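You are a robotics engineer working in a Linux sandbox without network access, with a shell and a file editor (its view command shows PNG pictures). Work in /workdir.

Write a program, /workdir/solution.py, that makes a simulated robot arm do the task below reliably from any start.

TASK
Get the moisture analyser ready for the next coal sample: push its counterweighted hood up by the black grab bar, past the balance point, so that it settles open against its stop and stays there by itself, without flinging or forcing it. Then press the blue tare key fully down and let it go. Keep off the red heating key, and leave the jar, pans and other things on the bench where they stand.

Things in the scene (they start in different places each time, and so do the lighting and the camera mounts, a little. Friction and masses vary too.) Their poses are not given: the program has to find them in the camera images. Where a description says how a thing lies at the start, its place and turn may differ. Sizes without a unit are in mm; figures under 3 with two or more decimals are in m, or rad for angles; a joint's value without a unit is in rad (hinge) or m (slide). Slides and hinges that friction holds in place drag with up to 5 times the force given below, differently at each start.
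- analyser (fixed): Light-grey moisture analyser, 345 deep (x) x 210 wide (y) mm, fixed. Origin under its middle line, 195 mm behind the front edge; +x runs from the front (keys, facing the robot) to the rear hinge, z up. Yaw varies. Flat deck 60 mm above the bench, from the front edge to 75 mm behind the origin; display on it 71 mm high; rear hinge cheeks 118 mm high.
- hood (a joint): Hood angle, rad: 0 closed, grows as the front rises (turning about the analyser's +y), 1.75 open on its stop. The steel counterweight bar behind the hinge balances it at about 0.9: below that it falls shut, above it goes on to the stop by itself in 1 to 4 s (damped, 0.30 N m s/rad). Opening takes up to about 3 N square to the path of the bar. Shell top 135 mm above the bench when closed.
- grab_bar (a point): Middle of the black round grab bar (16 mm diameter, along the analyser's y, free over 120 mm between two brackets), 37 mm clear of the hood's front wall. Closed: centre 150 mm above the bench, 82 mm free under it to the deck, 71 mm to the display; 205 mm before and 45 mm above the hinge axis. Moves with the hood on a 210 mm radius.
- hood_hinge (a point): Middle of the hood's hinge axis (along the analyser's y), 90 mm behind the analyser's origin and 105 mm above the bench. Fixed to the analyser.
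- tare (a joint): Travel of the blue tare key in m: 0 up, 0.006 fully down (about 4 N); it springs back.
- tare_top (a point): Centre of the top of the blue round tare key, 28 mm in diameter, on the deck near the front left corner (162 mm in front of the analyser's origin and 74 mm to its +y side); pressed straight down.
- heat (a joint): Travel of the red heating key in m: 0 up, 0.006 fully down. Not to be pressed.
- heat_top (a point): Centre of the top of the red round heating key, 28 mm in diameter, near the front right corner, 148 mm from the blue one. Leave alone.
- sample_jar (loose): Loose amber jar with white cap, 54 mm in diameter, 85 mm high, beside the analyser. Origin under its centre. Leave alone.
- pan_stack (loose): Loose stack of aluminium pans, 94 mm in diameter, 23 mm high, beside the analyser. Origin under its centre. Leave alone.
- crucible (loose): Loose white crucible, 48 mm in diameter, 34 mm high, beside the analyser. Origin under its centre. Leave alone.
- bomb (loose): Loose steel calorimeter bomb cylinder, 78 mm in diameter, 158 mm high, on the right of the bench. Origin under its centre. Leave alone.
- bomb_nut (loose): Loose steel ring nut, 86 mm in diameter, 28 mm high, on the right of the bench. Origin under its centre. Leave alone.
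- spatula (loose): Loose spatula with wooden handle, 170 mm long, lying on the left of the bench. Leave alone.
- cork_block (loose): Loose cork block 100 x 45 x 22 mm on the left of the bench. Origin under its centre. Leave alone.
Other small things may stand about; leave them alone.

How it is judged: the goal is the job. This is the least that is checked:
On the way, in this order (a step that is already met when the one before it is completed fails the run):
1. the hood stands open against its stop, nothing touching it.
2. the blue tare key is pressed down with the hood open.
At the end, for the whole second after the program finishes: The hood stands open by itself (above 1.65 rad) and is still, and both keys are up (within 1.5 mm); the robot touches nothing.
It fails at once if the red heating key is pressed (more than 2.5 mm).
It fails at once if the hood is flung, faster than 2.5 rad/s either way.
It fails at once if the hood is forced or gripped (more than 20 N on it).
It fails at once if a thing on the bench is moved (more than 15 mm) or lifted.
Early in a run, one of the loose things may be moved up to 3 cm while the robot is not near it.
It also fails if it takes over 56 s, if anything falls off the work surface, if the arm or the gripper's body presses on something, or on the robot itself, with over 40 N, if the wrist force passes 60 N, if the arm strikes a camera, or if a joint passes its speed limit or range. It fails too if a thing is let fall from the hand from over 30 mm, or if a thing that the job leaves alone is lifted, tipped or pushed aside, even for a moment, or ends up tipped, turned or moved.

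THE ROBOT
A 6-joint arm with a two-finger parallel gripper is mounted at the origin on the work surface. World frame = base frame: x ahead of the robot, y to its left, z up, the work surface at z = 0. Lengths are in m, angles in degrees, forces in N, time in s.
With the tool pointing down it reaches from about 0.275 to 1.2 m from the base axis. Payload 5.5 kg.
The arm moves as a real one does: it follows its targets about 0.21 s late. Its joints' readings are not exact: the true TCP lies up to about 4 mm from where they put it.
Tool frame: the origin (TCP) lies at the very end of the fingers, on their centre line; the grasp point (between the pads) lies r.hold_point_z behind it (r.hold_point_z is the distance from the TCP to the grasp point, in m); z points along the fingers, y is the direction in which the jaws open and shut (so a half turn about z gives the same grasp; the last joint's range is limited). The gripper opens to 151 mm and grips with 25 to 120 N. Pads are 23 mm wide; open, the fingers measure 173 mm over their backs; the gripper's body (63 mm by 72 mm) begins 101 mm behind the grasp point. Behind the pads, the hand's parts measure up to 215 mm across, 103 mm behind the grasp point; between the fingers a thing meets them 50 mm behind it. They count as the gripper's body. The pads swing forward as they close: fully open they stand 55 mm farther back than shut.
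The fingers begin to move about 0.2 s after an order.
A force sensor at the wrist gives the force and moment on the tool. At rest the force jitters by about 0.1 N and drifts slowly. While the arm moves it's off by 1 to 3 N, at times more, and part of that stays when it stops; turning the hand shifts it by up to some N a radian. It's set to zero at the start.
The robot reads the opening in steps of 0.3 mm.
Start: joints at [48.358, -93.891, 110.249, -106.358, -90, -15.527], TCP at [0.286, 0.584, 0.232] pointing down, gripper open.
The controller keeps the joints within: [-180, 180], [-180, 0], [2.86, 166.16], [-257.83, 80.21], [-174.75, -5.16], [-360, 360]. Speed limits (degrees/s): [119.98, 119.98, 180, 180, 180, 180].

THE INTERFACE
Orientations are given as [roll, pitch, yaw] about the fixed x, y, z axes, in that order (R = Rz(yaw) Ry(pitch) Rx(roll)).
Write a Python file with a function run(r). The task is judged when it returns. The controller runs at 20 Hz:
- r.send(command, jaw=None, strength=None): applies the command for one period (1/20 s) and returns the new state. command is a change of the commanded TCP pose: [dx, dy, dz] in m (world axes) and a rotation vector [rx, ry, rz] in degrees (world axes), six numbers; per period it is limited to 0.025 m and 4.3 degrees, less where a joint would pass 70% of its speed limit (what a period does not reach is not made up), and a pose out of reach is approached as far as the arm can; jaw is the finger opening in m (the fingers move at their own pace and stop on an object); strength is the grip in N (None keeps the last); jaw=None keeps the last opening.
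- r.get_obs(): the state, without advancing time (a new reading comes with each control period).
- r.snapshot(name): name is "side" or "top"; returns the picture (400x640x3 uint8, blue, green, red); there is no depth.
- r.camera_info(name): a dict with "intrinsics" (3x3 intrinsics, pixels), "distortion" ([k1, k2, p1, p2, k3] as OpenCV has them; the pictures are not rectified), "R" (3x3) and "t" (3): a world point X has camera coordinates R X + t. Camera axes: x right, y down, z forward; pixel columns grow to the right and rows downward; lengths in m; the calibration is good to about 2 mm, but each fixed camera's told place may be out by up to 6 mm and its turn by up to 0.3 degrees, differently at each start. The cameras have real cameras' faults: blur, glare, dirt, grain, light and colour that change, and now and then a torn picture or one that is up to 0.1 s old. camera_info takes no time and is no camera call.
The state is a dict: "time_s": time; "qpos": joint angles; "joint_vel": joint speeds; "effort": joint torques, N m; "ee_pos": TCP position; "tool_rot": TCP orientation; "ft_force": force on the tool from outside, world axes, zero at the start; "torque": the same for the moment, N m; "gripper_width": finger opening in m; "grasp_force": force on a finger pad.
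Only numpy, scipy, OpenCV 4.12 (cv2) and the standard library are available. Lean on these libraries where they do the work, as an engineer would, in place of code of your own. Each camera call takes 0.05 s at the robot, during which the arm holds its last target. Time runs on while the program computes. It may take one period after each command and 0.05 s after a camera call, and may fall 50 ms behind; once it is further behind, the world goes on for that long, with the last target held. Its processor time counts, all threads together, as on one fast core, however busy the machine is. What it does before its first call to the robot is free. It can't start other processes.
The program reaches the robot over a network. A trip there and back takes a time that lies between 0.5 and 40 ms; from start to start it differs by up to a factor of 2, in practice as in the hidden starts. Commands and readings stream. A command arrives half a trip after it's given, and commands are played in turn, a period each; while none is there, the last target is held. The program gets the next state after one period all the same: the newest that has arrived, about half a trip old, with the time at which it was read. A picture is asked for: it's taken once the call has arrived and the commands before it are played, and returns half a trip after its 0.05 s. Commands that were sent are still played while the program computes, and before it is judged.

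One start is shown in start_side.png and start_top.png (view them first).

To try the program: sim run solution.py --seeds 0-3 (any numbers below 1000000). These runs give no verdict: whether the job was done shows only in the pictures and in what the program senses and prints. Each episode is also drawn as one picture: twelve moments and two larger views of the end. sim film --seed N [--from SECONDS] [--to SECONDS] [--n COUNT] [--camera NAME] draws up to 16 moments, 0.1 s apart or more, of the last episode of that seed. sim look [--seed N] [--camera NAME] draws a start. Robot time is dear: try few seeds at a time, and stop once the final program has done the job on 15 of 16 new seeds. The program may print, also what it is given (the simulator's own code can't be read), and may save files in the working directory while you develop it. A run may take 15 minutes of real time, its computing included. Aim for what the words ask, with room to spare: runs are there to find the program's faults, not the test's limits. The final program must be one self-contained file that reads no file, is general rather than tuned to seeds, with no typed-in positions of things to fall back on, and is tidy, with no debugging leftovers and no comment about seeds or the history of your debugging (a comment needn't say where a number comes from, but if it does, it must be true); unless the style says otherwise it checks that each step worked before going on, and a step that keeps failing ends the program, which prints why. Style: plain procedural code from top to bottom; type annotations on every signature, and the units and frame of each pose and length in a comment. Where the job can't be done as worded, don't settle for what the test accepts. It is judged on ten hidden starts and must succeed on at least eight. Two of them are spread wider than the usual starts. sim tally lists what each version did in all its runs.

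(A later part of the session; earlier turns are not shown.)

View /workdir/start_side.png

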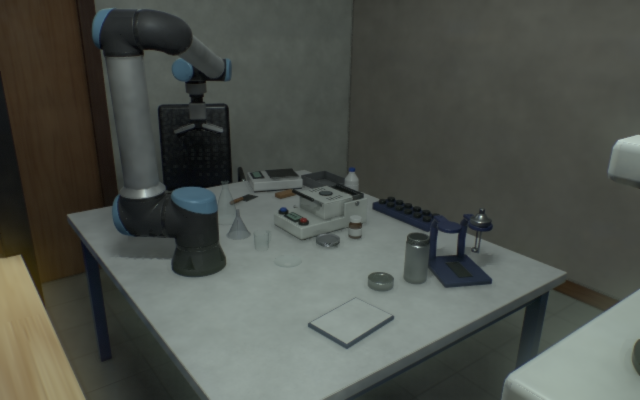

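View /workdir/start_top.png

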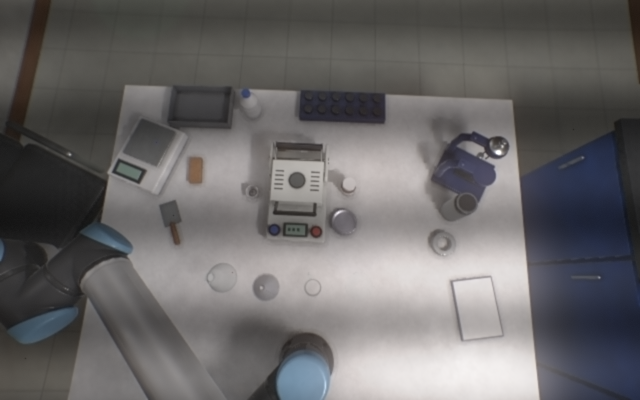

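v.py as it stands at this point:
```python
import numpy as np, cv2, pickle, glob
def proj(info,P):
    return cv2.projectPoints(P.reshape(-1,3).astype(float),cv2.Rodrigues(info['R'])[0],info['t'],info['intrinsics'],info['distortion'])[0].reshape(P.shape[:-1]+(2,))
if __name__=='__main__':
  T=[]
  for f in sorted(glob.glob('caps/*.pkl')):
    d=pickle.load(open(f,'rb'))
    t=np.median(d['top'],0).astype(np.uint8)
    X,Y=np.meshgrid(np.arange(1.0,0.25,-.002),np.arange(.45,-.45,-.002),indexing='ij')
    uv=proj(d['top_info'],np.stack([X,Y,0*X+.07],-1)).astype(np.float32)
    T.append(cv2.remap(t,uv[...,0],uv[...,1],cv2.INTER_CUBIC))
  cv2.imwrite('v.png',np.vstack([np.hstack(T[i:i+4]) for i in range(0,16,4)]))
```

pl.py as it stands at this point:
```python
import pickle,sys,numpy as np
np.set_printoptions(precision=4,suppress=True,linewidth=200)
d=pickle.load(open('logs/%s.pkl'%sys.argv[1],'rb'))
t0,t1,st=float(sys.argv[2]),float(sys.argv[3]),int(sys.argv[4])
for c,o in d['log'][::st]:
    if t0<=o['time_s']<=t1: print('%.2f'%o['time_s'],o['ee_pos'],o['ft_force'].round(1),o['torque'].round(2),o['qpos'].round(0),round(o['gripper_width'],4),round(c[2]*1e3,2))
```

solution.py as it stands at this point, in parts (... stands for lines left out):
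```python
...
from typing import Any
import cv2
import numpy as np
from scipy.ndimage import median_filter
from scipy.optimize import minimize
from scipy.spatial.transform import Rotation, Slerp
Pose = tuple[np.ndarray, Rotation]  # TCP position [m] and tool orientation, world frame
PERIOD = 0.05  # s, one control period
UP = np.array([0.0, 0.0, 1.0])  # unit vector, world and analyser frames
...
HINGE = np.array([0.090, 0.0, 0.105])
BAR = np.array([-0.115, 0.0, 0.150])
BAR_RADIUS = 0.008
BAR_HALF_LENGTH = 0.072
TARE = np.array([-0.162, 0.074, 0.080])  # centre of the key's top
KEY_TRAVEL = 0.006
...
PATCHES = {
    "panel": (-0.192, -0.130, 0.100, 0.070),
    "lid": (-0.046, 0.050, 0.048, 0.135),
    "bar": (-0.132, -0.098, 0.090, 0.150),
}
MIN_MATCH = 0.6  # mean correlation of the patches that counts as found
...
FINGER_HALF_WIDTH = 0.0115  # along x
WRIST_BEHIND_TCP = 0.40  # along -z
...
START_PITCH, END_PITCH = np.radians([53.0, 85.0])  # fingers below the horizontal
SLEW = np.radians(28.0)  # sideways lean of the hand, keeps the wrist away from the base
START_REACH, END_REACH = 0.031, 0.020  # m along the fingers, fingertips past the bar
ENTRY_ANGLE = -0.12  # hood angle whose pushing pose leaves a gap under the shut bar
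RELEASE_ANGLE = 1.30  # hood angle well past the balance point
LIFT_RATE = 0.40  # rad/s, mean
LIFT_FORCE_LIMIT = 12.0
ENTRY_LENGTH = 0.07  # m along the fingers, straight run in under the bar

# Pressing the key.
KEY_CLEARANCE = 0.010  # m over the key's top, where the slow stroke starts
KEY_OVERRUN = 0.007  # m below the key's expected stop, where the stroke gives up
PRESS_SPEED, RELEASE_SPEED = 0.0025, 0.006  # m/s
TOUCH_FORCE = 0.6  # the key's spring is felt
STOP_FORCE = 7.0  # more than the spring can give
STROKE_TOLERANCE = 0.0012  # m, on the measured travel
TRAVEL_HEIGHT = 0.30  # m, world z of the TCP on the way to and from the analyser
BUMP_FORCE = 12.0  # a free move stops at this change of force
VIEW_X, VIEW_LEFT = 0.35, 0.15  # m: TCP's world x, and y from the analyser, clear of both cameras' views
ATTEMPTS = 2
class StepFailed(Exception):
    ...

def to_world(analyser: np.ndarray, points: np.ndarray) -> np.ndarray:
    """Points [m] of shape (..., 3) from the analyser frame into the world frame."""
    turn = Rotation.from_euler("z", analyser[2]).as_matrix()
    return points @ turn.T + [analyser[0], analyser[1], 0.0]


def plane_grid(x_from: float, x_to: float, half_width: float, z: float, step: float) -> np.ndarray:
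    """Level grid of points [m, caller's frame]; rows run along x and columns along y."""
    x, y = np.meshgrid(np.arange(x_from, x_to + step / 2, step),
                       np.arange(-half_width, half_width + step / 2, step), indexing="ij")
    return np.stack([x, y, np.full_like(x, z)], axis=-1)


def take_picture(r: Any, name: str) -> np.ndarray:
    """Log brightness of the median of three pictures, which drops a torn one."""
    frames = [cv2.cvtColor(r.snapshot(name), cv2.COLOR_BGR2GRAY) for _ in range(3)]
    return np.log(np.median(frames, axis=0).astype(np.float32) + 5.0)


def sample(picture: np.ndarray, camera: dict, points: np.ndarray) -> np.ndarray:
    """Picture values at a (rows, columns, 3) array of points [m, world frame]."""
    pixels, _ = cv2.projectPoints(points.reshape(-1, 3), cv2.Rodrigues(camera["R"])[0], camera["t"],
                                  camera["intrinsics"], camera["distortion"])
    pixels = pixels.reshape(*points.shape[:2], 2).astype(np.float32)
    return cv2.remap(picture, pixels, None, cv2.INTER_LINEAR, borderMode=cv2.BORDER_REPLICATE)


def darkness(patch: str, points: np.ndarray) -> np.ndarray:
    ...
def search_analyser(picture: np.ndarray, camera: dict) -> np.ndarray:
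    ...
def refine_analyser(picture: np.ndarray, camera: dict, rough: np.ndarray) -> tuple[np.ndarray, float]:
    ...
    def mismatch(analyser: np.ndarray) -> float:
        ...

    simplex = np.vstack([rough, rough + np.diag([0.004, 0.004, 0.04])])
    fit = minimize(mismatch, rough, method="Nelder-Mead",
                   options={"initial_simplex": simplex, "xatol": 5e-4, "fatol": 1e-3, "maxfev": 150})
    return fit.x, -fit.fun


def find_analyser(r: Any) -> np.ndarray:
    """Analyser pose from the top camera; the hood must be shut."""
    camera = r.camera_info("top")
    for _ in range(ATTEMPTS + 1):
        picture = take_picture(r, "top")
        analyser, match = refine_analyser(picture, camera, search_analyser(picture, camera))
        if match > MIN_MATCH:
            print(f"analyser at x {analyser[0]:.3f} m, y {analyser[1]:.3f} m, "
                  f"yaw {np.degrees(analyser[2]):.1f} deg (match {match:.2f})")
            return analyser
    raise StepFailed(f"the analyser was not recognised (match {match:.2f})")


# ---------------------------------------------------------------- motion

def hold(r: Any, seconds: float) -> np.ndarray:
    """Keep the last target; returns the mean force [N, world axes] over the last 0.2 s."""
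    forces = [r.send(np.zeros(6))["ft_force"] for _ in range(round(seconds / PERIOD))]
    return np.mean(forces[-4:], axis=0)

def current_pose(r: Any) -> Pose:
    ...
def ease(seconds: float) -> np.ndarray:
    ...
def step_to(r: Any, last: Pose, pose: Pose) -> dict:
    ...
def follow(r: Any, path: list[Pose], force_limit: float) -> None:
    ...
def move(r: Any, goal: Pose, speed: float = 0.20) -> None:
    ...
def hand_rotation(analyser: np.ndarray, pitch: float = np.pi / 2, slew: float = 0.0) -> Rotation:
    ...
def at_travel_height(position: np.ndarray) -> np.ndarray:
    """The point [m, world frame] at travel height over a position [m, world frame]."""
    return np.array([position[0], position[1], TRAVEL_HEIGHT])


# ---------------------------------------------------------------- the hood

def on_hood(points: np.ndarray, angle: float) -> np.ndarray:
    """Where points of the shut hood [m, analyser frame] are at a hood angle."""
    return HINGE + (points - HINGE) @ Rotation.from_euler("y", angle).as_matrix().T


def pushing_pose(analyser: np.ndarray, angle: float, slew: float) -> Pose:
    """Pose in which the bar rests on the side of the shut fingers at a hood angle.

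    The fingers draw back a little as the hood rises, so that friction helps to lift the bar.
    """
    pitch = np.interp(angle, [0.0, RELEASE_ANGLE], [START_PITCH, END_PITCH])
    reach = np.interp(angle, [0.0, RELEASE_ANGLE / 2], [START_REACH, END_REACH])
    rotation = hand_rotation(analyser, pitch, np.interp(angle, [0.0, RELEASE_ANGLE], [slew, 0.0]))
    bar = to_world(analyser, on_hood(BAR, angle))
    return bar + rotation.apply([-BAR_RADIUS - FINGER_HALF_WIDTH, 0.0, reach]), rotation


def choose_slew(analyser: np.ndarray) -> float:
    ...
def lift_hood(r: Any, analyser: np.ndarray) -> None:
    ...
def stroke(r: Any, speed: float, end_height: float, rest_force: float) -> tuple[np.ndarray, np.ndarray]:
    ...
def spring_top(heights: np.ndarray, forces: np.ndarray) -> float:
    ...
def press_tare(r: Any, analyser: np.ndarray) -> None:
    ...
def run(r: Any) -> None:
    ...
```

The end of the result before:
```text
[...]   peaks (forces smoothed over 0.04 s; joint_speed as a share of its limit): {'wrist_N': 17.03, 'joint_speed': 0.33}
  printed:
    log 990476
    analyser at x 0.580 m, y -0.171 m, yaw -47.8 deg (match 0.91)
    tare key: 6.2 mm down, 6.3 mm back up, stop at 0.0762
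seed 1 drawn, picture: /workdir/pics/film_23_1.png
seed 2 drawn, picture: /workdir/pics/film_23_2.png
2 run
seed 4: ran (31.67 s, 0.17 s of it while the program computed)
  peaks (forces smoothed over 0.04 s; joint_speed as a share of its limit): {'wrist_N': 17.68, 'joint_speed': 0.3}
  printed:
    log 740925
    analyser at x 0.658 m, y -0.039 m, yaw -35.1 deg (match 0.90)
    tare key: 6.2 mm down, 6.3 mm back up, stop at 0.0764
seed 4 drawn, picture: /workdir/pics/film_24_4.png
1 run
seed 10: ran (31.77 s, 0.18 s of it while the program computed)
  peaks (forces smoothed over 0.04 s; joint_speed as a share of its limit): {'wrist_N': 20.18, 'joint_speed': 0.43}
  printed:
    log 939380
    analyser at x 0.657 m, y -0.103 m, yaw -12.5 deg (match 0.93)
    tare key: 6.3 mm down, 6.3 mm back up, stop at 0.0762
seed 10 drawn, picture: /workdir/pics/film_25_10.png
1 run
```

```bash
cd /workdir; cat > h.py <<'E'
import pickle,glob,numpy as np,cv2,solution as S
from v import proj
cols=[]
for k in ('405159','990476','740925','939380'):
    d=pickle.load(open('logs/%s.pkl'%k,'rb'))
    P={n:[p for m,t,p in d['pics'] if m==n] for n in('top','side')}
    g=np.log(np.median([cv2.cvtColor(p,cv2.COLOR_BGR2GRAY) for p in P['top'][:3]],0).astype(np.float32)+5)
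    a,_=S.refine_analyser(g,d['info']['top'],S.search_analyser(g,d['info']['top']))
    c=[]
    for n in('top','side'):
        im=np.median(P[n][3:6],0).astype(np.uint8);i=d['info'][n]
        u=proj(i,S.to_world(a,np.array([[.1,0,.2]])))[0].astype(int);x0,y0=u[0]-48,u[1]-55
        o=cv2.resize(im[y0:y0+110,x0:x0+96],None,fx=5,fy=5,interpolation=cv2.INTER_CUBIC)
        for th in(1.5,1.75):
          for q in proj(i,S.to_world(a,S.on_hood(np.array([[-.115,y,.15] for y in(-.07,0,.07)]+[[-.07,y,.12] for y in(-.066,.066)]),th))):
            cv2.circle(o,tuple(int(v) for v in (q-[x0,y0]+.5)*5),2,(0,255*(th>1.6),255),-1)
        c.append(o)
    cols.append(np.vstack(c))
cv2.imwrite('v.png',np.hstack(cols))
E
python3 h.py; python3 pl.py 939380 23.5 28 1 | cut -c1-50; for k in 405159 990476 740925 939380; do python3 pl.py $k 7.5 11.5 4| cut -c1-50 > /tmp/$k; done; paste /tmp/{405159,990476,740925,939380}
```

View /workdir/v.png

```text
23.50 [0.5159 0.0038 0.0795] [-0.7  0.8  2.3] [0.1
23.55 [0.5159 0.0038 0.0794] [-0.7  0.6  2.4] [0.1
23.60 [0.5159 0.0038 0.0793] [-0.7  0.7  2.4] [0.1
23.65 [0.5159 0.0038 0.0791] [-0.8  0.6  2.6] [0.1
23.70 [0.5159 0.0038 0.079 ] [-0.8  0.8  2.4] [0.1
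23.75 [0.5159 0.0038 0.0789] [-0.6  0.7  2.6] [ 0.
23.80 [0.5159 0.0038 0.0788] [-0.9  0.9  2.7] [ 0.
23.85 [0.5159 0.0038 0.0786] [-1.   0.9  2.8] [0.1
23.90 [0.5159 0.0038 0.0785] [-0.8  0.8  2.9] [ 0.
23.95 [0.5159 0.0038 0.0784] [-1.   0.5  2.7] [ 0.
24.00 [0.5159 0.0038 0.0783] [-1.   0.8  2.9] [ 0.
24.05 [0.5159 0.0038 0.0782] [-1.1  0.6  2.9] [0.1
24.10 [0.5159 0.0038 0.078 ] [-0.9  0.6  3.1] [ 0.
24.15 [0.5159 0.0038 0.0779] [-1.1  0.6  3.3] [0.1
24.20 [0.5159 0.0038 0.0778] [-1.3  0.7  3.2] [ 0.
24.25 [0.5159 0.0038 0.0777] [-1.2  0.8  3.2] [ 0.
24.30 [0.5159 0.0038 0.0775] [-1.2  0.7  3.3] [0.2
24.35 [0.5159 0.0038 0.0774] [-1.2  0.8  3.4] [0.2
24.40 [0.5159 0.0038 0.0773] [-1.2  0.7  3.4] [ 0.
24.45 [0.5159 0.0038 0.0772] [-1.   0.9  3.7] [ 0.
24.50 [0.5159 0.0038 0.077 ] [-1.5  0.7  3.5] [ 0.
24.55 [0.5159 0.0038 0.0769] [-1.2  0.7  3.4] [ 0.
24.60 [0.5159 0.0038 0.0768] [-1.4  0.8  3.7] [ 0.
24.65 [0.5159 0.0038 0.0767] [-1.3  0.8  3.9] [ 0.
24.70 [0.516  0.0038 0.0766] [-1.6  0.8  3.9] [0.2
24.75 [0.5159 0.0038 0.0764] [-1.2  0.7  3.6] [0.2
24.80 [0.516  0.0038 0.0763] [-1.4  0.9  3.9] [0.2
24.85 [0.516  0.0038 0.0762] [-2.7  1.2  6.9] [ 0.
24.90 [0.516  0.0038 0.0762] [-4.1  1.5  9.1] [0.5
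24.95 [0.516  0.0038 0.0761] [-5.3  1.9 11.8] [0.6
25.00 [0.516  0.0038 0.076 ] [-6.8  2.3 13.7] [ 0.
25.05 [0.516  0.0038 0.076 ] [-7.2  2.6 15.7] [0.8
25.10 [0.5161 0.0037 0.076 ] [-8.2  2.7 16.8] [0.9
25.15 [0.5161 0.0038 0.076 ] [-8.5  2.7 17.2] [ 0.
25.20 [0.5161 0.0037 0.076 ] [-8.8  2.8 17.8] [1.0
25.25 [0.5161 0.0037 0.076 ] [-8.9  2.9 18. ] [1.0
25.30 [0.5161 0.0037 0.0759] [-8.9  2.9 17.9] [ 1.
25.35 [0.5161 0.0037 0.076 ] [-8.3  2.7 16. ] [0.9
25.40 [0.516  0.0038 0.0761] [-6.7  2.3 13.3] [0.8
25.45 [0.516  0.0038 0.0762] [-4.7  1.7  9.6] [0.5
25.50 [0.516  0.0038 0.0763] [-2.4  1.   5.3] [0.3
25.55 [0.5159 0.0038 0.0764] [-1.3  0.7  3.5] [ 0.
25.60 [0.5159 0.0038 0.0766] [-1.1  0.7  3.6] [0.2
25.65 [0.5159 0.0038 0.0769] [-1.4  0.9  3.6] [ 0.
25.70 [0.5159 0.0038 0.0772] [-1.6  0.9  3.4] [ 0.
25.75 [0.5159 0.0038 0.0775] [-1.5  0.7  3.2] [0.2
25.80 [0.5159 0.0038 0.0777] [-1.4  0.6  3.3] [0.2
25.85 [0.5159 0.0038 0.078 ] [-0.8  0.9  3.1] [ 0.
25.90 [0.5159 0.0038 0.0783] [-1.1  0.7  2.8] [ 0.
25.95 [0.5159 0.0038 0.0786] [-1.1  0.9  2.7] [ 0.
26.00 [0.5159 0.0038 0.0789] [-1.   0.8  2.7] [ 0.
26.05 [0.5159 0.0038 0.0792] [-1.2  1.   2.4] [0.1
26.10 [0.5159 0.0038 0.0795] [-0.9  0.7  2.2] [0.1
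26.15 [0.5159 0.0038 0.0798] [-0.7  0.7  2.1] [0.1
26.20 [0.5159 0.0038 0.0801] [-0.7  0.7  1.8] [ 0.
26.25 [0.5159 0.0038 0.0804] [-0.8  0.5  1.7] [0.1
26.30 [0.5159 0.0038 0.0807] [-0.6  0.5  1.6] [0.1
26.35 [0.5159 0.0038 0.081 ] [-0.7  0.5  1.4] [0.1
26.40 [0.5159 0.0038 0.0813] [-0.6  0.5  1.3] [0.1
26.45 [0.5159 0.0038 0.0816] [-0.8  0.6  1.3] [0.1
26.50 [0.5159 0.0038 0.0818] [-0.5  0.6  1.1] [0.1
26.55 [0.5159 0.0038 0.0821] [-0.1  0.6  1. ] [ 0.
26.60 [0.5159 0.0038 0.0824] [0.7 0.3 0. ] [-0.   
26.65 [0.5159 0.0038 0.0827] [0.5 0.4 0. ] [ 0.01 
26.70 [0.5159 0.0038 0.083 ] [0.5 0.  0. ] [ 0.02 
26.75 [0.5159 0.0038 0.0833] [ 0.3  0.5 -0.1] [0.0
26.80 [0.5159 0.0038 0.0836] [ 0.5  0.4 -0.2] [ 0.
26.85 [0.5159 0.0038 0.0839] [ 0.3  0.3 -0.3] [ 0.
26.90 [0.5159 0.0038 0.0842] [ 0.3  0.3 -0.2] [ 0.
26.95 [0.5159 0.0038 0.0845] [ 0.5  0.2 -0.2] [ 0.
27.00 [0.5159 0.0038 0.0848] [ 0.4  0.4 -0.2] [ 0.
27.05 [0.5159 0.0038 0.0851] [ 0.4  0.3 -0.1] [ 0.
27.10 [0.5159 0.0038 0.0853] [ 0.3  0.2 -0.3] [0.0
27.15 [0.5159 0.0038 0.0854] [0.4 0.3 0.1] [0.01 0
27.20 [0.5159 0.0038 0.0854] [0.5 0.4 0. ] [ 0.01 
27.25 [0.5159 0.0038 0.0855] [ 0.5  0.3 -0.2] [ 0.
27.30 [0.5159 0.0038 0.0855] [ 0.3  0.2 -0.2] [-0.
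27.35 [0.5158 0.0038 0.0858] [ 0.6  0.3 -0.6] [ 0.
27.40 [0.5158 0.0039 0.0867] [ 0.4  0.4 -1.4] [ 0.
27.45 [0.5157 0.0039 0.0887] [ 0.3  0.6 -1. ] [ 0.
27.50 [0.5156 0.0039 0.092 ] [ 0.5  0.3 -0.8] [0. 
27.55 [0.5156 0.0039 0.097 ] [ 0.4 -0.  -0.8] [ 0.
27.60 [0.5156 0.0039 0.1036] [ 0.3  0.6 -1.5] [0.0
27.65 [0.5157 0.0038 0.1118] [-0.   0.5 -1.1] [ 0.
27.70 [0.5159 0.0038 0.1216] [-0.  -0.1 -1. ] [ 0.
27.75 [0.516  0.0037 0.1327] [ 0.3  0.  -0.5] [ 0.
27.80 [0.5162 0.0037 0.1451] [ 0.4  1.2 -0.2] [ 0.
27.85 [0.5163 0.0036 0.1583] [ 0.3  0.3 -0.4] [ 0.
27.90 [0.5165 0.0036 0.1723] [-0.3  0.  -0.8] [ 0.
27.95 [0.5166 0.0035 0.1867] [ 0.2 -0.3 -1.2] [ 0.
28.00 [0.5166 0.0035 0.2012] [ 0.8  0.2 -0.3] [ 0.
7.58 [0.5297 0.1056 0.0914] [-0.7 -0.7 -1. ] [-2.1	7.69 [ 0.4905 -0.0927  0.0916] [-1.   0.   0.2] [2	7.51 [0.5527 0.0171 0.0913] [ 0.8  1.9 -1. ] [ 2.2	7.68 [ 0.5384 -0.0915  0.0919] [ 1.  -0.1 -0.2] [1
7.78 [0.5298 0.1058 0.0931] [-0.5 -0.6 -0.9] [-2.1	7.89 [ 0.4905 -0.0931  0.0913] [-0.8 -0.  -0.1] [2	7.71 [0.5527 0.0168 0.0921] [ 0.8  1.5 -0.6] [ 2.3	7.88 [ 0.5387 -0.0919  0.0914] [ 0.8 -0.1 -0. ] [ 
7.97 [0.5304 0.1062 0.0986] [-0.3 -0.4 -1.1] [-2.1	8.09 [ 0.4905 -0.0933  0.0923] [-0.9  0.4  0.5] [ 	7.91 [0.5531 0.0165 0.0963] [ 0.6  2.1 -1.1] [ 2.2	8.08 [ 0.5389 -0.092   0.0918] [ 0.9  0.  -0.2] [1
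8.18 [0.5316 0.1069 0.1082] [-2.5 -1.5 -2.8] [-2.7	8.29 [ 0.4908 -0.0937  0.0965] [-1.8  1.1 -2. ] [ 	8.11 [0.5541 0.0158 0.1046] [ 0.3  1.4 -1.3] [ 2.2	8.28 [ 0.5393 -0.0921  0.0951] [ 0.6  0.1 -0.1] [1
8.38 [0.534  0.1074 0.1219] [-2.1 -0.6 -2.7] [-2.5	8.49 [ 0.4915 -0.0946  0.1048] [-1.2  0.2 -2.2] [ 	8.31 [0.5558 0.015  0.1168] [-0.3  2.5 -3.1] [ 2.9	8.48 [ 0.5402 -0.0923  0.1023] [-0.3 -0.1 -1.9] [ 
8.57 [0.5377 0.108  0.1393] [-1.6 -0.9 -3.3] [-2.5	8.69 [ 0.4932 -0.0959  0.1173] [-1.4  0.6 -2.5] [ 	8.51 [0.5589 0.0142 0.133 ] [-2.3  2.7 -3.2] [ 2.8	8.68 [ 0.5421 -0.0925  0.1136] [-1.5  0.3 -2.6] [ 
8.78 [0.5435 0.1094 0.1594] [-2.2 -1.6 -2.6] [-2.3	8.89 [ 0.4962 -0.0973  0.1338] [-2.   1.  -1.7] [ 	8.71 [0.5639 0.0126 0.1524] [-0.8  2.2 -2.9] [ 2.5	8.88 [ 0.5454 -0.0922  0.1292] [-0.1  0.4 -0.6] [1
8.97 [0.5518 0.1122 0.1812] [-2.5 -1.2 -2.8] [-2.0	9.09 [ 0.5008 -0.1     0.1533] [-2.5  1.1 -0.9] [ 	8.91 [0.5713 0.0096 0.1737] [-0.5  2.5 -2.8] [ 2.3	9.08 [ 0.5504 -0.0917  0.1479] [-0.6  0.  -1.8] [ 
9.18 [0.5629 0.1165 0.2034] [-1.6 -0.5 -2.2] [-1.8	9.29 [ 0.5074 -0.1047  0.1747] [-1.5  0.9 -1.7] [ 	9.11 [0.5812 0.0048 0.196 ] [-0.7  1.3 -1.5] [ 2.1	9.28 [ 0.5578 -0.0916  0.1689] [-1.1  0.5 -2.2] [ 
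9.38 [0.5766 0.1224 0.2249] [-2.4 -1.6 -1.9] [-1.6	9.49 [ 0.5161 -0.1116  0.1969] [-1.7  1.  -1.5] [ 	9.31 [ 0.5936 -0.0018  0.2178] [-0.5  2.3 -1.7] [ 	9.48 [ 0.5681 -0.0921  0.1912] [-0.7 -1.4 -2.6] [ 
9.57 [0.5926 0.13   0.2438] [-1.8  0.3 -0.4] [-1.3	9.69 [ 0.5268 -0.1209  0.2187] [-0.9  0.  -1.7] [ 	9.51 [ 0.6082 -0.0103  0.2378] [-0.3  1.6 -1.5] [ 	9.68 [ 0.5814 -0.0933  0.2133] [-0.4  1.1 -1.7] [ 
9.78 [0.6101 0.1388 0.2592] [-2.6 -1.3  0.9] [-1.0	9.89 [ 0.5392 -0.1324  0.2386] [-1.3  0.6 -1.4] [ 	9.71 [ 0.6245 -0.0204  0.2542] [-0.1  2.3  0.1] [ 	9.88 [ 0.5975 -0.0953  0.2341] [-1.   0.2 -1.5] [ 
9.97 [0.628  0.148  0.2712] [-2.  -0.7 -0.1] [-0.8	10.09 [ 0.5528 -0.1459  0.2548] [-0.7  0.2 -0.2] [	9.91 [ 0.6414 -0.0311  0.2673] [-0.8  2.4 -0.1] [1	10.08 [ 0.6159 -0.0982  0.2513] [-0.9 -0.4 -0.9] [
10.18 [0.6452 0.1569 0.2799] [-1.2 -0.3  0.7] [-0.	10.29 [ 0.5669 -0.1602  0.2677] [-0.7 -0.2 -0.9] [	10.11 [ 0.6579 -0.0417  0.2771] [-0.3  2.1 -0.7] [	10.28 [ 0.6354 -0.1016  0.2651] [-0.5  0.6 -0.2] [
10.38 [0.6606 0.165  0.2858] [-0.6 -0.5  0.2] [-0.	10.49 [ 0.5807 -0.1741  0.2774] [-1.3  0.2 -0.4] [	10.31 [ 0.673  -0.0516  0.284 ] [ 0.5  1.6 -0.4] [	10.48 [ 0.6549 -0.1051  0.2756] [ 0.8 -0.  -0.6] [
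10.57 [0.6735 0.1718 0.2895] [-0.7 -0.1 -0.4] [-0.	10.69 [ 0.5932 -0.187   0.2842] [-0.2  0.8  0. ] [	10.51 [ 0.686  -0.0601  0.2884] [-0.1  1.3 -0.8] [	10.68 [ 0.673  -0.1084  0.283 ] [-0.4 -0.  -0.2] [
10.78 [0.6832 0.177  0.2915] [-1.   0.3 -0. ] [-0.	10.89 [ 0.604  -0.1981  0.2885] [-1.  -0.3  0.9] [	10.71 [ 0.6962 -0.0668  0.2909] [ 0.6  1.1 -0.2] [	10.88 [ 0.6888 -0.1113  0.2878] [-0.   0.2 -0.5] [
10.97 [0.6893 0.1802 0.2924] [-0.4 -0.1  0.4] [-0.	11.09 [ 0.6123 -0.2067  0.291 ] [-1.1 -0.2  0.3] [	10.91 [ 0.7031 -0.0713  0.2921] [0.3 1.2 0. ] [ 0.	11.08 [ 0.7014 -0.1136  0.2906] [ 0.5 -0.1  0.2] [
11.18 [0.6917 0.1815 0.2927] [-0.7 -0.3 -0.1] [-0.	11.29 [ 0.6179 -0.2125  0.2922] [-0.9 -0.1  0.3] [	11.11 [ 0.7064 -0.0735  0.2926] [ 0.4  1.2 -0.1] [	11.28 [ 0.7103 -0.1153  0.292 ] [ 0.7 -0.   0. ] [
11.38 [0.6922 0.1817 0.2928] [-0.5 -0.3  0. ] [-0.	11.49 [ 0.6206 -0.2153  0.2927] [-0.9 -0.4 -0.2] [	11.31 [ 0.7072 -0.074   0.2928] [ 0.4  1.4 -0.2] [	11.48 [ 0.7151 -0.1161  0.2926] [ 0.7  0.1 -0.1] [
```

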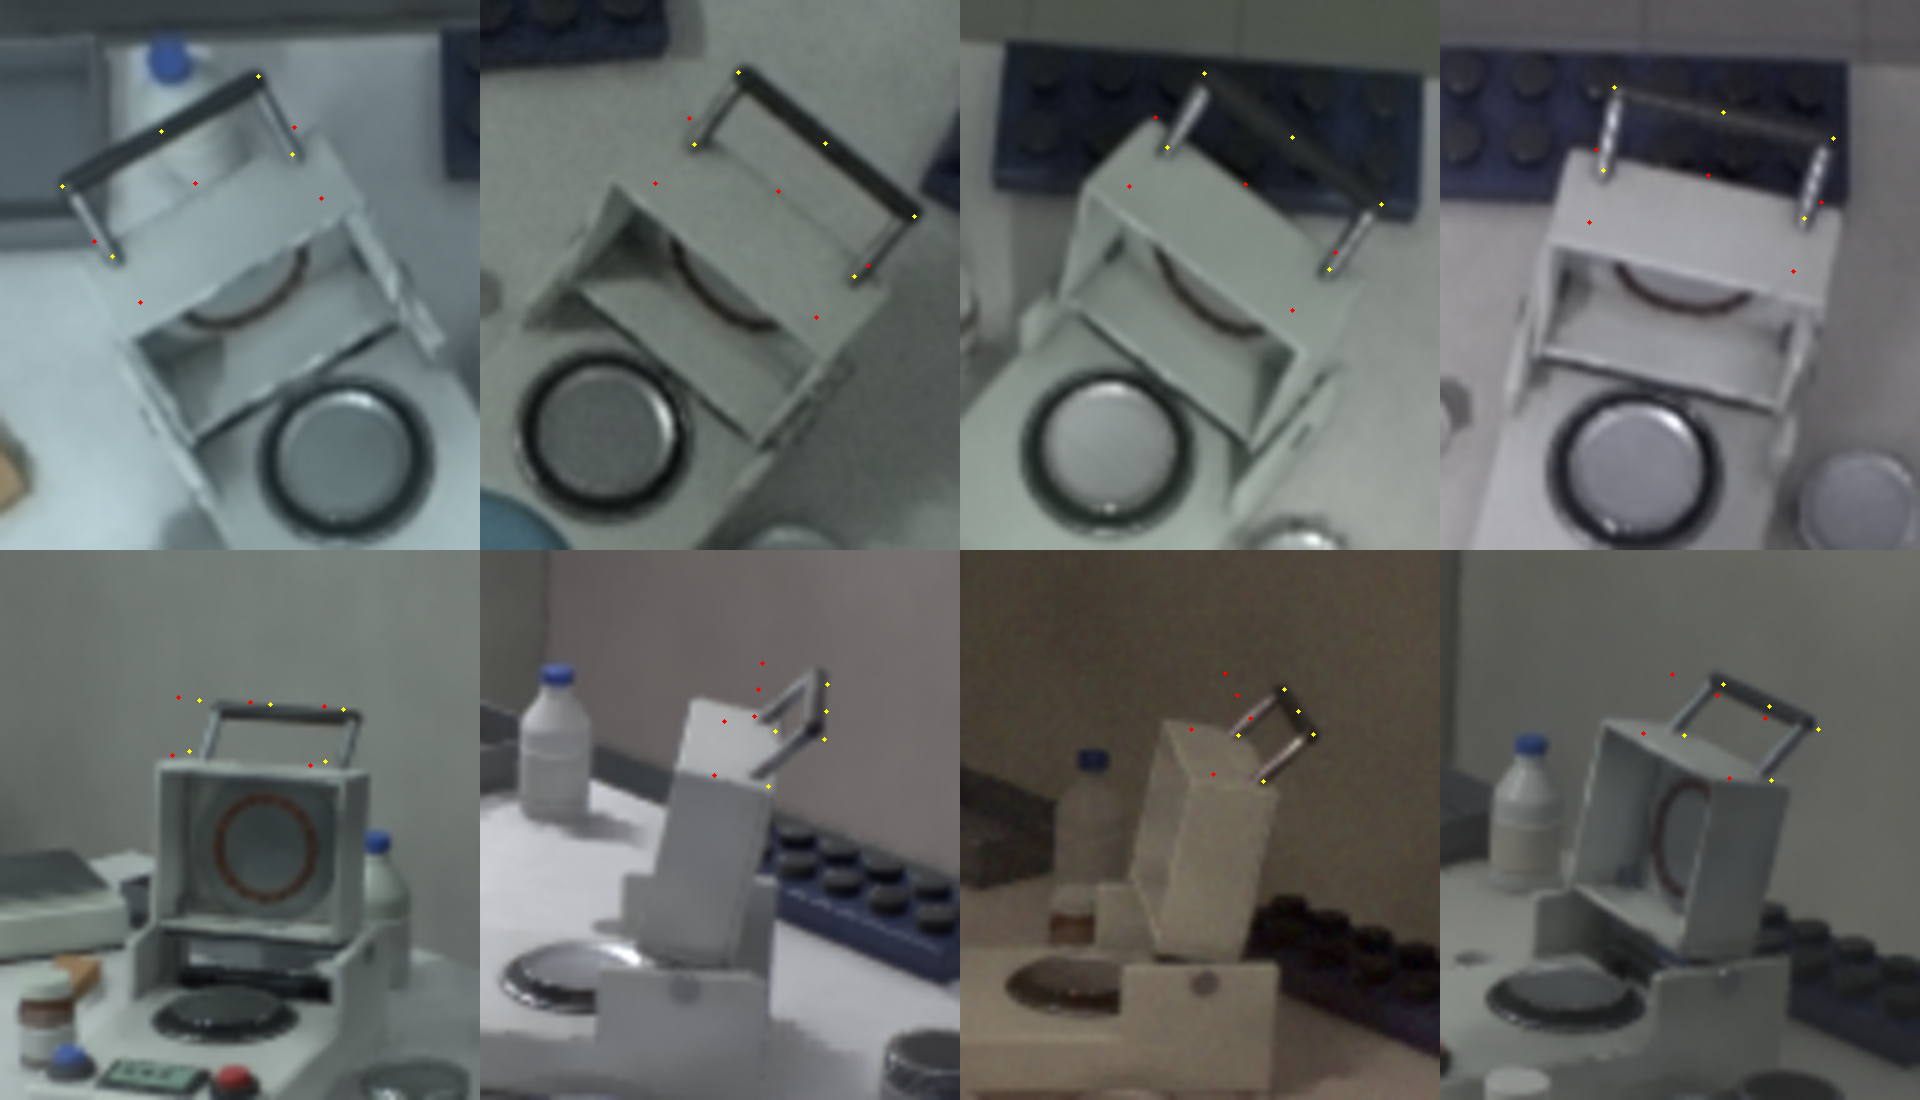

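```bash
cd /workdir; python3 - <<'E'
s=open('solution.py').read()
s=s.replace('''TARE = np''','''BRACKET_FOOT = np.array([-0.070, 0.0, 0.117])  # midway between the brackets, on the hood's front wall
BRACKET_Y, BRACKET_HALF_WIDTH = 0.066, 0.006
OPEN_ANGLE = 1.75
TARE = np''')
s=s.replace('''# Pressing the key.''','''# Seeing the hood.
MIN_HANDLE_MATCH = 0.40  # correlation that counts as seeing the handle
OPEN_TOLERANCE = 0.06  # rad from the stop
STILL_TOLERANCE = 0.025  # rad between two looks
SETTLE_TIME = 5.0

# Pressing the key.''')
a=s.index("def take_picture");b=s.index("def sample(")
s=s[:a]+'''def take_picture(r: Any) -> np.ndarray:
    """Log of the colours in the median of three top pictures; the median drops a torn one."""
    return np.log(np.median([r.snapshot("top") for _ in range(3)], axis=0).astype(np.float32) + 5.0)


'''+s[b:]
a=s.index("def find_analyser");b=s.index("# ---------------------------------------------------------------- motion")
s=s[:a]+'''def find_analyser(r: Any) -> tuple[np.ndarray, np.ndarray]:
    """Analyser pose, and the top picture with the hood shut in which it was found."""
    camera = r.camera_info("top")
    for _ in range(ATTEMPTS):
        picture = take_picture(r)
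        grey = picture.mean(axis=2)
        analyser, match = refine_analyser(grey, camera, search_analyser(grey, camera))
        if match > MIN_MATCH:
            print(f"analyser at x {analyser[0]:.3f} m, y {analyser[1]:.3f} m, "
                  f"yaw {np.degrees(analyser[2]):.1f} deg (match {match:.2f})")
            return analyser, picture
        hold(r, 0.5)
    raise StepFailed(f"the analyser was not recognised (match {match:.2f})")


def measure_hood(picture: np.ndarray, shut_picture: np.ndarray, camera: dict,
                 analyser: np.ndarray) -> tuple[float, float]:
    """Angle of the raised hood, and the correlation behind it.

    The U of bar and brackets is sought in what has changed since the hood was shut,
    so it shows against both light and dark backgrounds.
    """
    length = np.linalg.norm(BAR - BRACKET_FOOT)
    plane = plane_grid(0.012, length + 0.024, 0.090, 0.0, 0.003)  # m: out along the brackets, and across
    out, across = plane[..., 0], np.abs(plane[..., 1])
    points = BRACKET_FOOT + out[..., None] * (BAR - BRACKET_FOOT) / length + plane * [0.0, 1.0, 0.0]
    bar = (np.abs(out - length) < BAR_RADIUS) & (across < BAR_HALF_LENGTH)
    brackets = (out < length) & (np.abs(across - BRACKET_Y) < BRACKET_HALF_WIDTH)
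    template = cv2.GaussianBlur(1.0 * (bar | brackets), (0, 0), 1.0).ravel()
    difference = picture - shut_picture
    angles = np.arange(1.0, 1.95, 0.01)
    matches = []
    for angle in angles:
        change = sample(difference, camera, to_world(analyser, on_hood(points, angle))).reshape(-1, 3)
        change = np.linalg.norm(change - np.median(change, axis=0), axis=1)  # less any change of light
        matches.append(np.corrcoef(change, template)[0, 1])
    best = int(np.argmax(matches))
    return angles[best], matches[best]


'''+s[b:]
a=s.index("def on_hood");b=s.index("def pushing_pose")
oh=s[a:b];s=s[:a]+s[b:]
s=s.replace("def plane_grid",oh+"def plane_grid")
open('solution.py','w').write(s)
E
cat > h2.py <<'E'
import pickle,glob,time,numpy as np,cv2,solution as S
L=lambda P:np.log(np.median(P,0).astype(np.float32)+5)
for k in ('405159','990476','740925','939380'):
    d=pickle.load(open('logs/%s.pkl'%k,'rb'));c=d['info']['top']
    P=[p for m,t,p in d['pics'] if m=='top'];g=L(P[:3])
    a,m=S.refine_analyser(g.mean(2),c,S.search_analyser(g.mean(2),c));t=time.time()
    print(k,m,[np.round(S.measure_hood(L(P[i:i+3]),g,c,a),2) for i in(3,6)],time.time()-t)
for f in sorted(glob.glob('caps/*')):
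    d=pickle.load(open(f,'rb'));c=d['top_info'];g=L(d['top'][:3])
    a,m=S.refine_analyser(g.mean(2),c,S.search_analyser(g.mean(2),c))
    print(f,a.round(3),round(m,2),np.round(S.measure_hood(L(d['top'][3:]),g,c,a),2))
E
python3 h2.py
```

```text
405159 0.8837576062286306 [array([1.74, 0.73]), array([1.74, 0.73])] 0.2454516887664795
990476 0.9073580482715551 [array([1.75, 0.88]), array([1.75, 0.88])] 0.23241853713989258
740925 0.9001803550703485 [array([1.02, 0.5 ]), array([1.02, 0.5 ])] 0.22670459747314453
939380 0.9258869859907805 [array([1.  , 0.63]), array([1.  , 0.63])] 0.24061274528503418
caps/s00.pkl [ 0.617 -0.157 -0.528] 0.86 [1.19 0.19]
caps/s01.pkl [0.639 0.151 0.519] 0.88 [1.14 0.36]
caps/s02.pkl [ 0.581 -0.171 -0.835] 0.91 [1.18 0.33]
caps/s03.pkl [ 0.607 -0.061 -0.146] 0.86 [1.22 0.42]
caps/s04.pkl [ 0.658 -0.039 -0.612] 0.9 [1.02 0.21]
caps/s05.pkl [0.599 0.053 0.03 ] 0.92 [1.2  0.41]
caps/s06.pkl [ 0.594 -0.062 -0.177] 0.91 [1.25 0.43]
caps/s07.pkl [ 0.616  0.134 -0.488] 0.82 [1.24 0.32]
caps/s08.pkl [0.629 0.087 0.074] 0.92 [1.02 0.19]
caps/s09.pkl [ 0.577 -0.193 -0.296] 0.93 [1.17 0.35]
caps/s10.pkl [ 0.657 -0.103 -0.217] 0.93 [1.19 0.26]
caps/s11.pkl [ 0.609  0.04  -0.604] 0.9 [1.16 0.11]
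caps/s12.pkl [0.578 0.246 0.21 ] 0.9 [1.17 0.31]
caps/s13.pkl [0.579 0.141 0.103] 0.88 [1.22 0.32]
caps/s14.pkl [ 0.617 -0.038  0.159] 0.83 [1.22 0.26]
caps/s15.pkl [0.621 0.16  0.028] 0.85 [1.16 0.36]
```

```bash
cd /workdir; cat > h3.py <<'E'
import pickle,glob,time,numpy as np,cv2,solution as S,inspect
np.set_printoptions(linewidth=220,precision=2,suppress=True)
exec(inspect.getsource(S.measure_hood).replace("return angles[best], matches[best]","return np.array(matches)"),S.__dict__)
L=lambda P:np.log(np.median(P,0).astype(np.float32)+5)
print(np.arange(1,1.95,.01)[30::3])
T=[]
for k in ('405159','990476','740925','939380'):
    d=pickle.load(open('logs/%s.pkl'%k,'rb'));c=d['info']['top']
    P=[p for m,t,p in d['pics'] if m=='top'];g=L(P[:3])
    a,m=S.refine_analyser(g.mean(2),c,S.search_analyser(g.mean(2),c));t=time.time()
    print(S.measure_hood(L(P[3:6]),g,c,a)[30::3])
    T.append(cv2.resize(np.clip(128+(L(P[3:6])-g)[60:220,220:420]*150,0,255).astype(np.uint8),None,fx=2.4,fy=2.4))
cv2.imwrite('v.png',np.hstack(T))
E
python3 h3.py
```

View /workdir/v.png

```text
[1.3  1.33 1.36 1.39 1.42 1.45 1.48 1.51 1.54 1.57 1.6  1.63 1.66 1.69 1.72 1.75 1.78 1.81 1.84 1.87 1.9  1.93]
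[-0.25 -0.22 -0.2  -0.07  0.08  0.16  0.2   0.2   0.11 -0.06 -0.14 -0.08  0.17  0.48  0.7   0.72  0.56  0.32  0.1  -0.06 -0.12 -0.14]
[-0.3  -0.28 -0.24 -0.21 -0.16 -0.01  0.08  0.09  0.07 -0.07 -0.17 -0.2  -0.03  0.34  0.71  0.88  0.79  0.54  0.25  0.04 -0.08 -0.12]
[-0.07 -0.06  0.04  0.17  0.23  0.21  0.12  0.07  0.   -0.01 -0.01 -0.01  0.03  0.1   0.19  0.26  0.23  0.15  0.1   0.07  0.04  0.01]
[-0.28 -0.28 -0.18  0.11  0.21  0.12  0.04  0.05  0.07  0.09  0.07  0.01  0.03  0.13  0.25  0.39  0.44  0.37  0.32  0.29  0.28  0.25]
```

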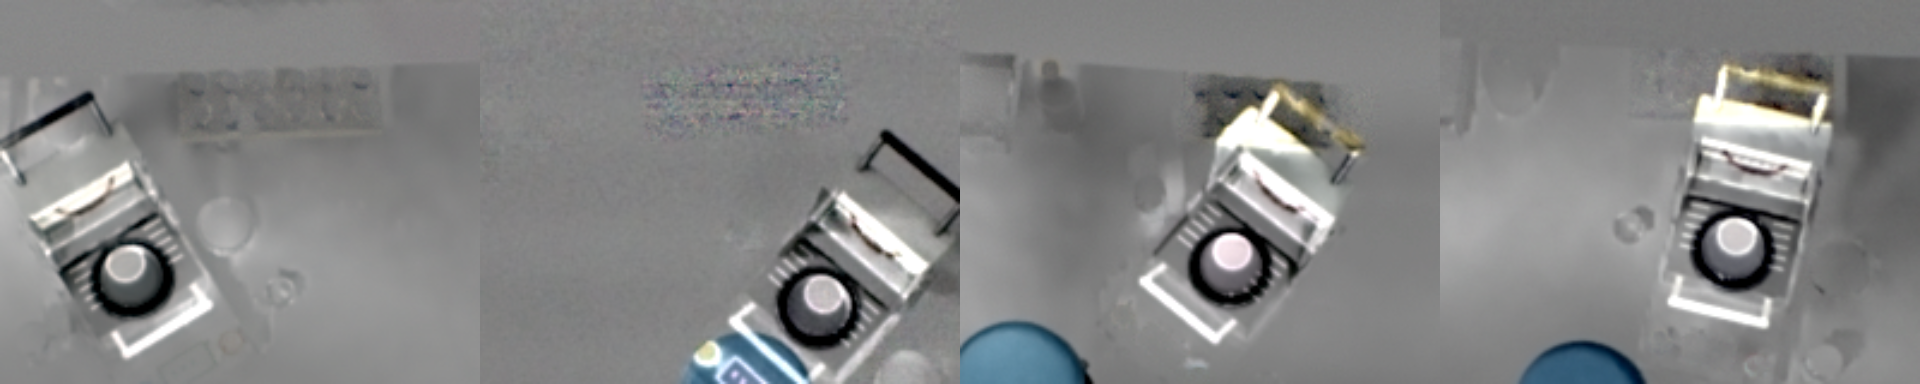

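```bash
cd /workdir; python3 - <<'E'
s=open('solution.py').read()
a=s.index("def measure_hood");b=s.index("# ---------------------------------------------------------------- motion")
s=s[:a]+'''def handle_lines() -> np.ndarray:
    """Points [m, analyser frame, hood shut] indexed by (piece, line, point along the line).

    The pieces are four quarters of the bar and the outer halves of the two brackets.
    Line 1 runs along the middle of a piece, lines 0 and 2 just beside it.
    """
    along_bar = np.array([0.0, 1.0, 0.0])
    outward = (BAR - BRACKET_FOOT) / np.linalg.norm(BAR - BRACKET_FOOT)
    pieces = [(BAR + y * along_bar, 0.014 * along_bar, 0.018 * outward) for y in (-0.045, -0.015, 0.015, 0.045)]
    pieces += [(BAR - 0.020 * outward + y * along_bar, 0.008 * outward, 0.013 * along_bar)
               for y in (-BRACKET_Y, BRACKET_Y)]
    return np.array([[np.linspace(centre - half, centre + half, 8) + side * beside for side in (-1, 0, 1)]
                     for centre, half, beside in pieces])


def measure_hood(picture: np.ndarray, shut_picture: np.ndarray, camera: dict,
                 analyser: np.ndarray) -> tuple[float, float]:
    """Angle of a hood that is near its stop, and how clearly (0 to 1) its handle is seen there.

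    The handle is sought as thin lines in what has changed since the hood was shut,
    so it shows against both light and dark backgrounds.
    """
    lines = handle_lines()
    change = picture - shut_picture
    angles = np.arange(1.50, 1.90, 0.01)
    scores = []
    for angle in angles:
        points = to_world(analyser, on_hood(lines, angle)).reshape(len(lines), -1, 3)
        left, middle, right = sample(change, camera, points).reshape(lines.shape).mean(axis=2).swapaxes(0, 1)
        contrast = np.sqrt(np.maximum(np.sum((middle - left) * (middle - right), axis=1), 0.0))
        scores.append(np.mean(contrast / (contrast + HANDLE_CONTRAST)))
    best = int(np.argmax(scores))
    return angles[best], scores[best]


'''+s[b:]
s=s.replace("BRACKET_Y, BRACKET_HALF_WIDTH = 0.066, 0.006","BRACKET_Y = 0.066")
s=s.replace("MIN_HANDLE_MATCH = 0.40  # correlation that counts as seeing the handle","HANDLE_CONTRAST = 0.2  # contrast in log colour that scores one half\nMIN_HANDLE_SCORE = 0.35")
open('solution.py','w').write(s)
E
sed -i 's/matches\[best\]/scores[best]/; s/np.array(matches)/np.array(scores)/; s/\[30::3\]/[::2]/; s/arange(1,1.95/arange(1.5,1.9/' h3.py; python3 h3.py; python3 h2.py
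```

```text
[1.5  1.52 1.54 1.56 1.58 1.6  1.62 1.64 1.66 1.68 1.7  1.72 1.74 1.76 1.78 1.8  1.82 1.84 1.86 1.88]
[0.34 0.35 0.35 0.29 0.22 0.35 0.36 0.32 0.23 0.67 0.79 0.79 0.74 0.72 0.69 0.55 0.21 0.39 0.41 0.42]
[0.41 0.17 0.14 0.1  0.34 0.42 0.26 0.3  0.46 0.21 0.73 0.82 0.84 0.84 0.83 0.79 0.25 0.25 0.32 0.31]
[0.21 0.6  0.62 0.6  0.57 0.52 0.19 0.29 0.34 0.57 0.7  0.7  0.69 0.71 0.62 0.33 0.54 0.57 0.56 0.51]
[0.11 0.58 0.6  0.61 0.76 0.76 0.34 0.3  0.38 0.68 0.8  0.85 0.86 0.8  0.63 0.53 0.54 0.67 0.72 0.71]
405159 0.8837576062286306 [array([1.71, 0.79]), array([1.71, 0.79])] 0.09925007820129395
990476 0.9073580482715551 [array([1.76, 0.84]), array([1.76, 0.84])] 0.0888373851776123
740925 0.9001803550703485 [array([1.75, 0.72]), array([1.75, 0.72])] 0.16427040100097656
939380 0.9258869859907805 [array([1.73, 0.86]), array([1.73, 0.86])] 0.16324758529663086
caps/s00.pkl [ 0.617 -0.157 -0.528] 0.86 [1.83 0.03]
caps/s01.pkl [0.639 0.151 0.519] 0.88 [1.82 0.02]
caps/s02.pkl [ 0.581 -0.171 -0.835] 0.91 [1.52 0.05]
caps/s03.pkl [ 0.607 -0.061 -0.146] 0.86 [1.87 0.06]
caps/s04.pkl [ 0.658 -0.039 -0.612] 0.9 [1.84 0.07]
caps/s05.pkl [0.599 0.053 0.03 ] 0.92 [1.82 0.03]
caps/s06.pkl [ 0.594 -0.062 -0.177] 0.91 [1.89 0.22]
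caps/s07.pkl [ 0.616  0.134 -0.488] 0.82 [1.74 0.02]
caps/s08.pkl [0.629 0.087 0.074] 0.92 [1.62 0.05]
caps/s09.pkl [ 0.577 -0.193 -0.296] 0.93 [1.85 0.08]
caps/s10.pkl [ 0.657 -0.103 -0.217] 0.93 [1.66 0.09]
caps/s11.pkl [ 0.609  0.04  -0.604] 0.9 [1.5  0.06]
caps/s12.pkl [0.578 0.246 0.21 ] 0.9 [1.79 0.05]
caps/s13.pkl [0.579 0.141 0.103] 0.88 [1.64 0.04]
caps/s14.pkl [ 0.617 -0.038  0.159] 0.83 [1.55 0.12]
caps/s15.pkl [0.621 0.16  0.028] 0.85 [1.57 0.02]
```

```bash
cd /workdir; python3 - <<'E'
s=open('solution.py').read()
a=s.index("        contrast = np.sqrt");b=s.index("        scores.append")
s=s[:a]+'''        ridge = np.linalg.norm(middle - (left + right) / 2, axis=1)
        contrast = np.maximum(ridge - np.linalg.norm(left - right, axis=1), 0.0)  # an edge scores nothing
'''+s[b:]
s=s.replace("HANDLE_CONTRAST = 0.2","HANDLE_CONTRAST = 0.5")
open('solution.py','w').write(s)
E
python3 h3.py; python3 h2.py | cut -c1-100
```

```text
[1.5  1.52 1.54 1.56 1.58 1.6  1.62 1.64 1.66 1.68 1.7  1.72 1.74 1.76 1.78 1.8  1.82 1.84 1.86 1.88]
[0.16 0.15 0.1  0.16 0.08 0.08 0.11 0.14 0.14 0.32 0.57 0.58 0.57 0.57 0.52 0.27 0.09 0.08 0.05 0.  ]
[0.14 0.05 0.03 0.   0.08 0.   0.   0.02 0.06 0.09 0.45 0.63 0.66 0.66 0.66 0.56 0.07 0.03 0.   0.  ]
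[0.04 0.05 0.06 0.07 0.14 0.23 0.08 0.08 0.2  0.25 0.38 0.42 0.43 0.43 0.31 0.2  0.19 0.16 0.12 0.06]
[0.03 0.03 0.01 0.02 0.16 0.4  0.24 0.26 0.28 0.4  0.57 0.67 0.67 0.58 0.43 0.26 0.25 0.27 0.24 0.19]
405159 0.8837576062286306 [array([1.71, 0.59]), array([1.71, 0.59])] 0.13758111000061035
990476 0.9073580482715551 [array([1.77, 0.67]), array([1.77, 0.67])] 0.10371637344360352
740925 0.9001803550703485 [array([1.75, 0.44]), array([1.75, 0.45])] 0.08474254608154297
939380 0.9258869859907805 [array([1.73, 0.68]), array([1.73, 0.68])] 0.09047746658325195
caps/s00.pkl [ 0.617 -0.157 -0.528] 0.86 [1.83 0.01]
caps/s01.pkl [0.639 0.151 0.519] 0.88 [1.87 0.  ]
caps/s02.pkl [ 0.581 -0.171 -0.835] 0.91 [1.62 0.01]
caps/s03.pkl [ 0.607 -0.061 -0.146] 0.86 [1.86 0.02]
caps/s04.pkl [ 0.658 -0.039 -0.612] 0.9 [1.84 0.02]
caps/s05.pkl [0.599 0.053 0.03 ] 0.92 [1.82 0.01]
caps/s06.pkl [ 0.594 -0.062 -0.177] 0.91 [1.88 0.03]
caps/s07.pkl [ 0.616  0.134 -0.488] 0.82 [1.8 0. ]
caps/s08.pkl [0.629 0.087 0.074] 0.92 [1.62 0.01]
caps/s09.pkl [ 0.577 -0.193 -0.296] 0.93 [1.67 0.01]
caps/s10.pkl [ 0.657 -0.103 -0.217] 0.93 [1.87 0.02]
caps/s11.pkl [ 0.609  0.04  -0.604] 0.9 [1.5  0.03]
caps/s12.pkl [0.578 0.246 0.21 ] 0.9 [1.79 0.01]
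caps/s13.pkl [0.579 0.141 0.103] 0.88 [1.67 0.01]
caps/s14.pkl [ 0.617 -0.038  0.159] 0.83 [1.53 0.03]
caps/s15.pkl [0.621 0.16  0.028] 0.85 [1.57 0.  ]
```

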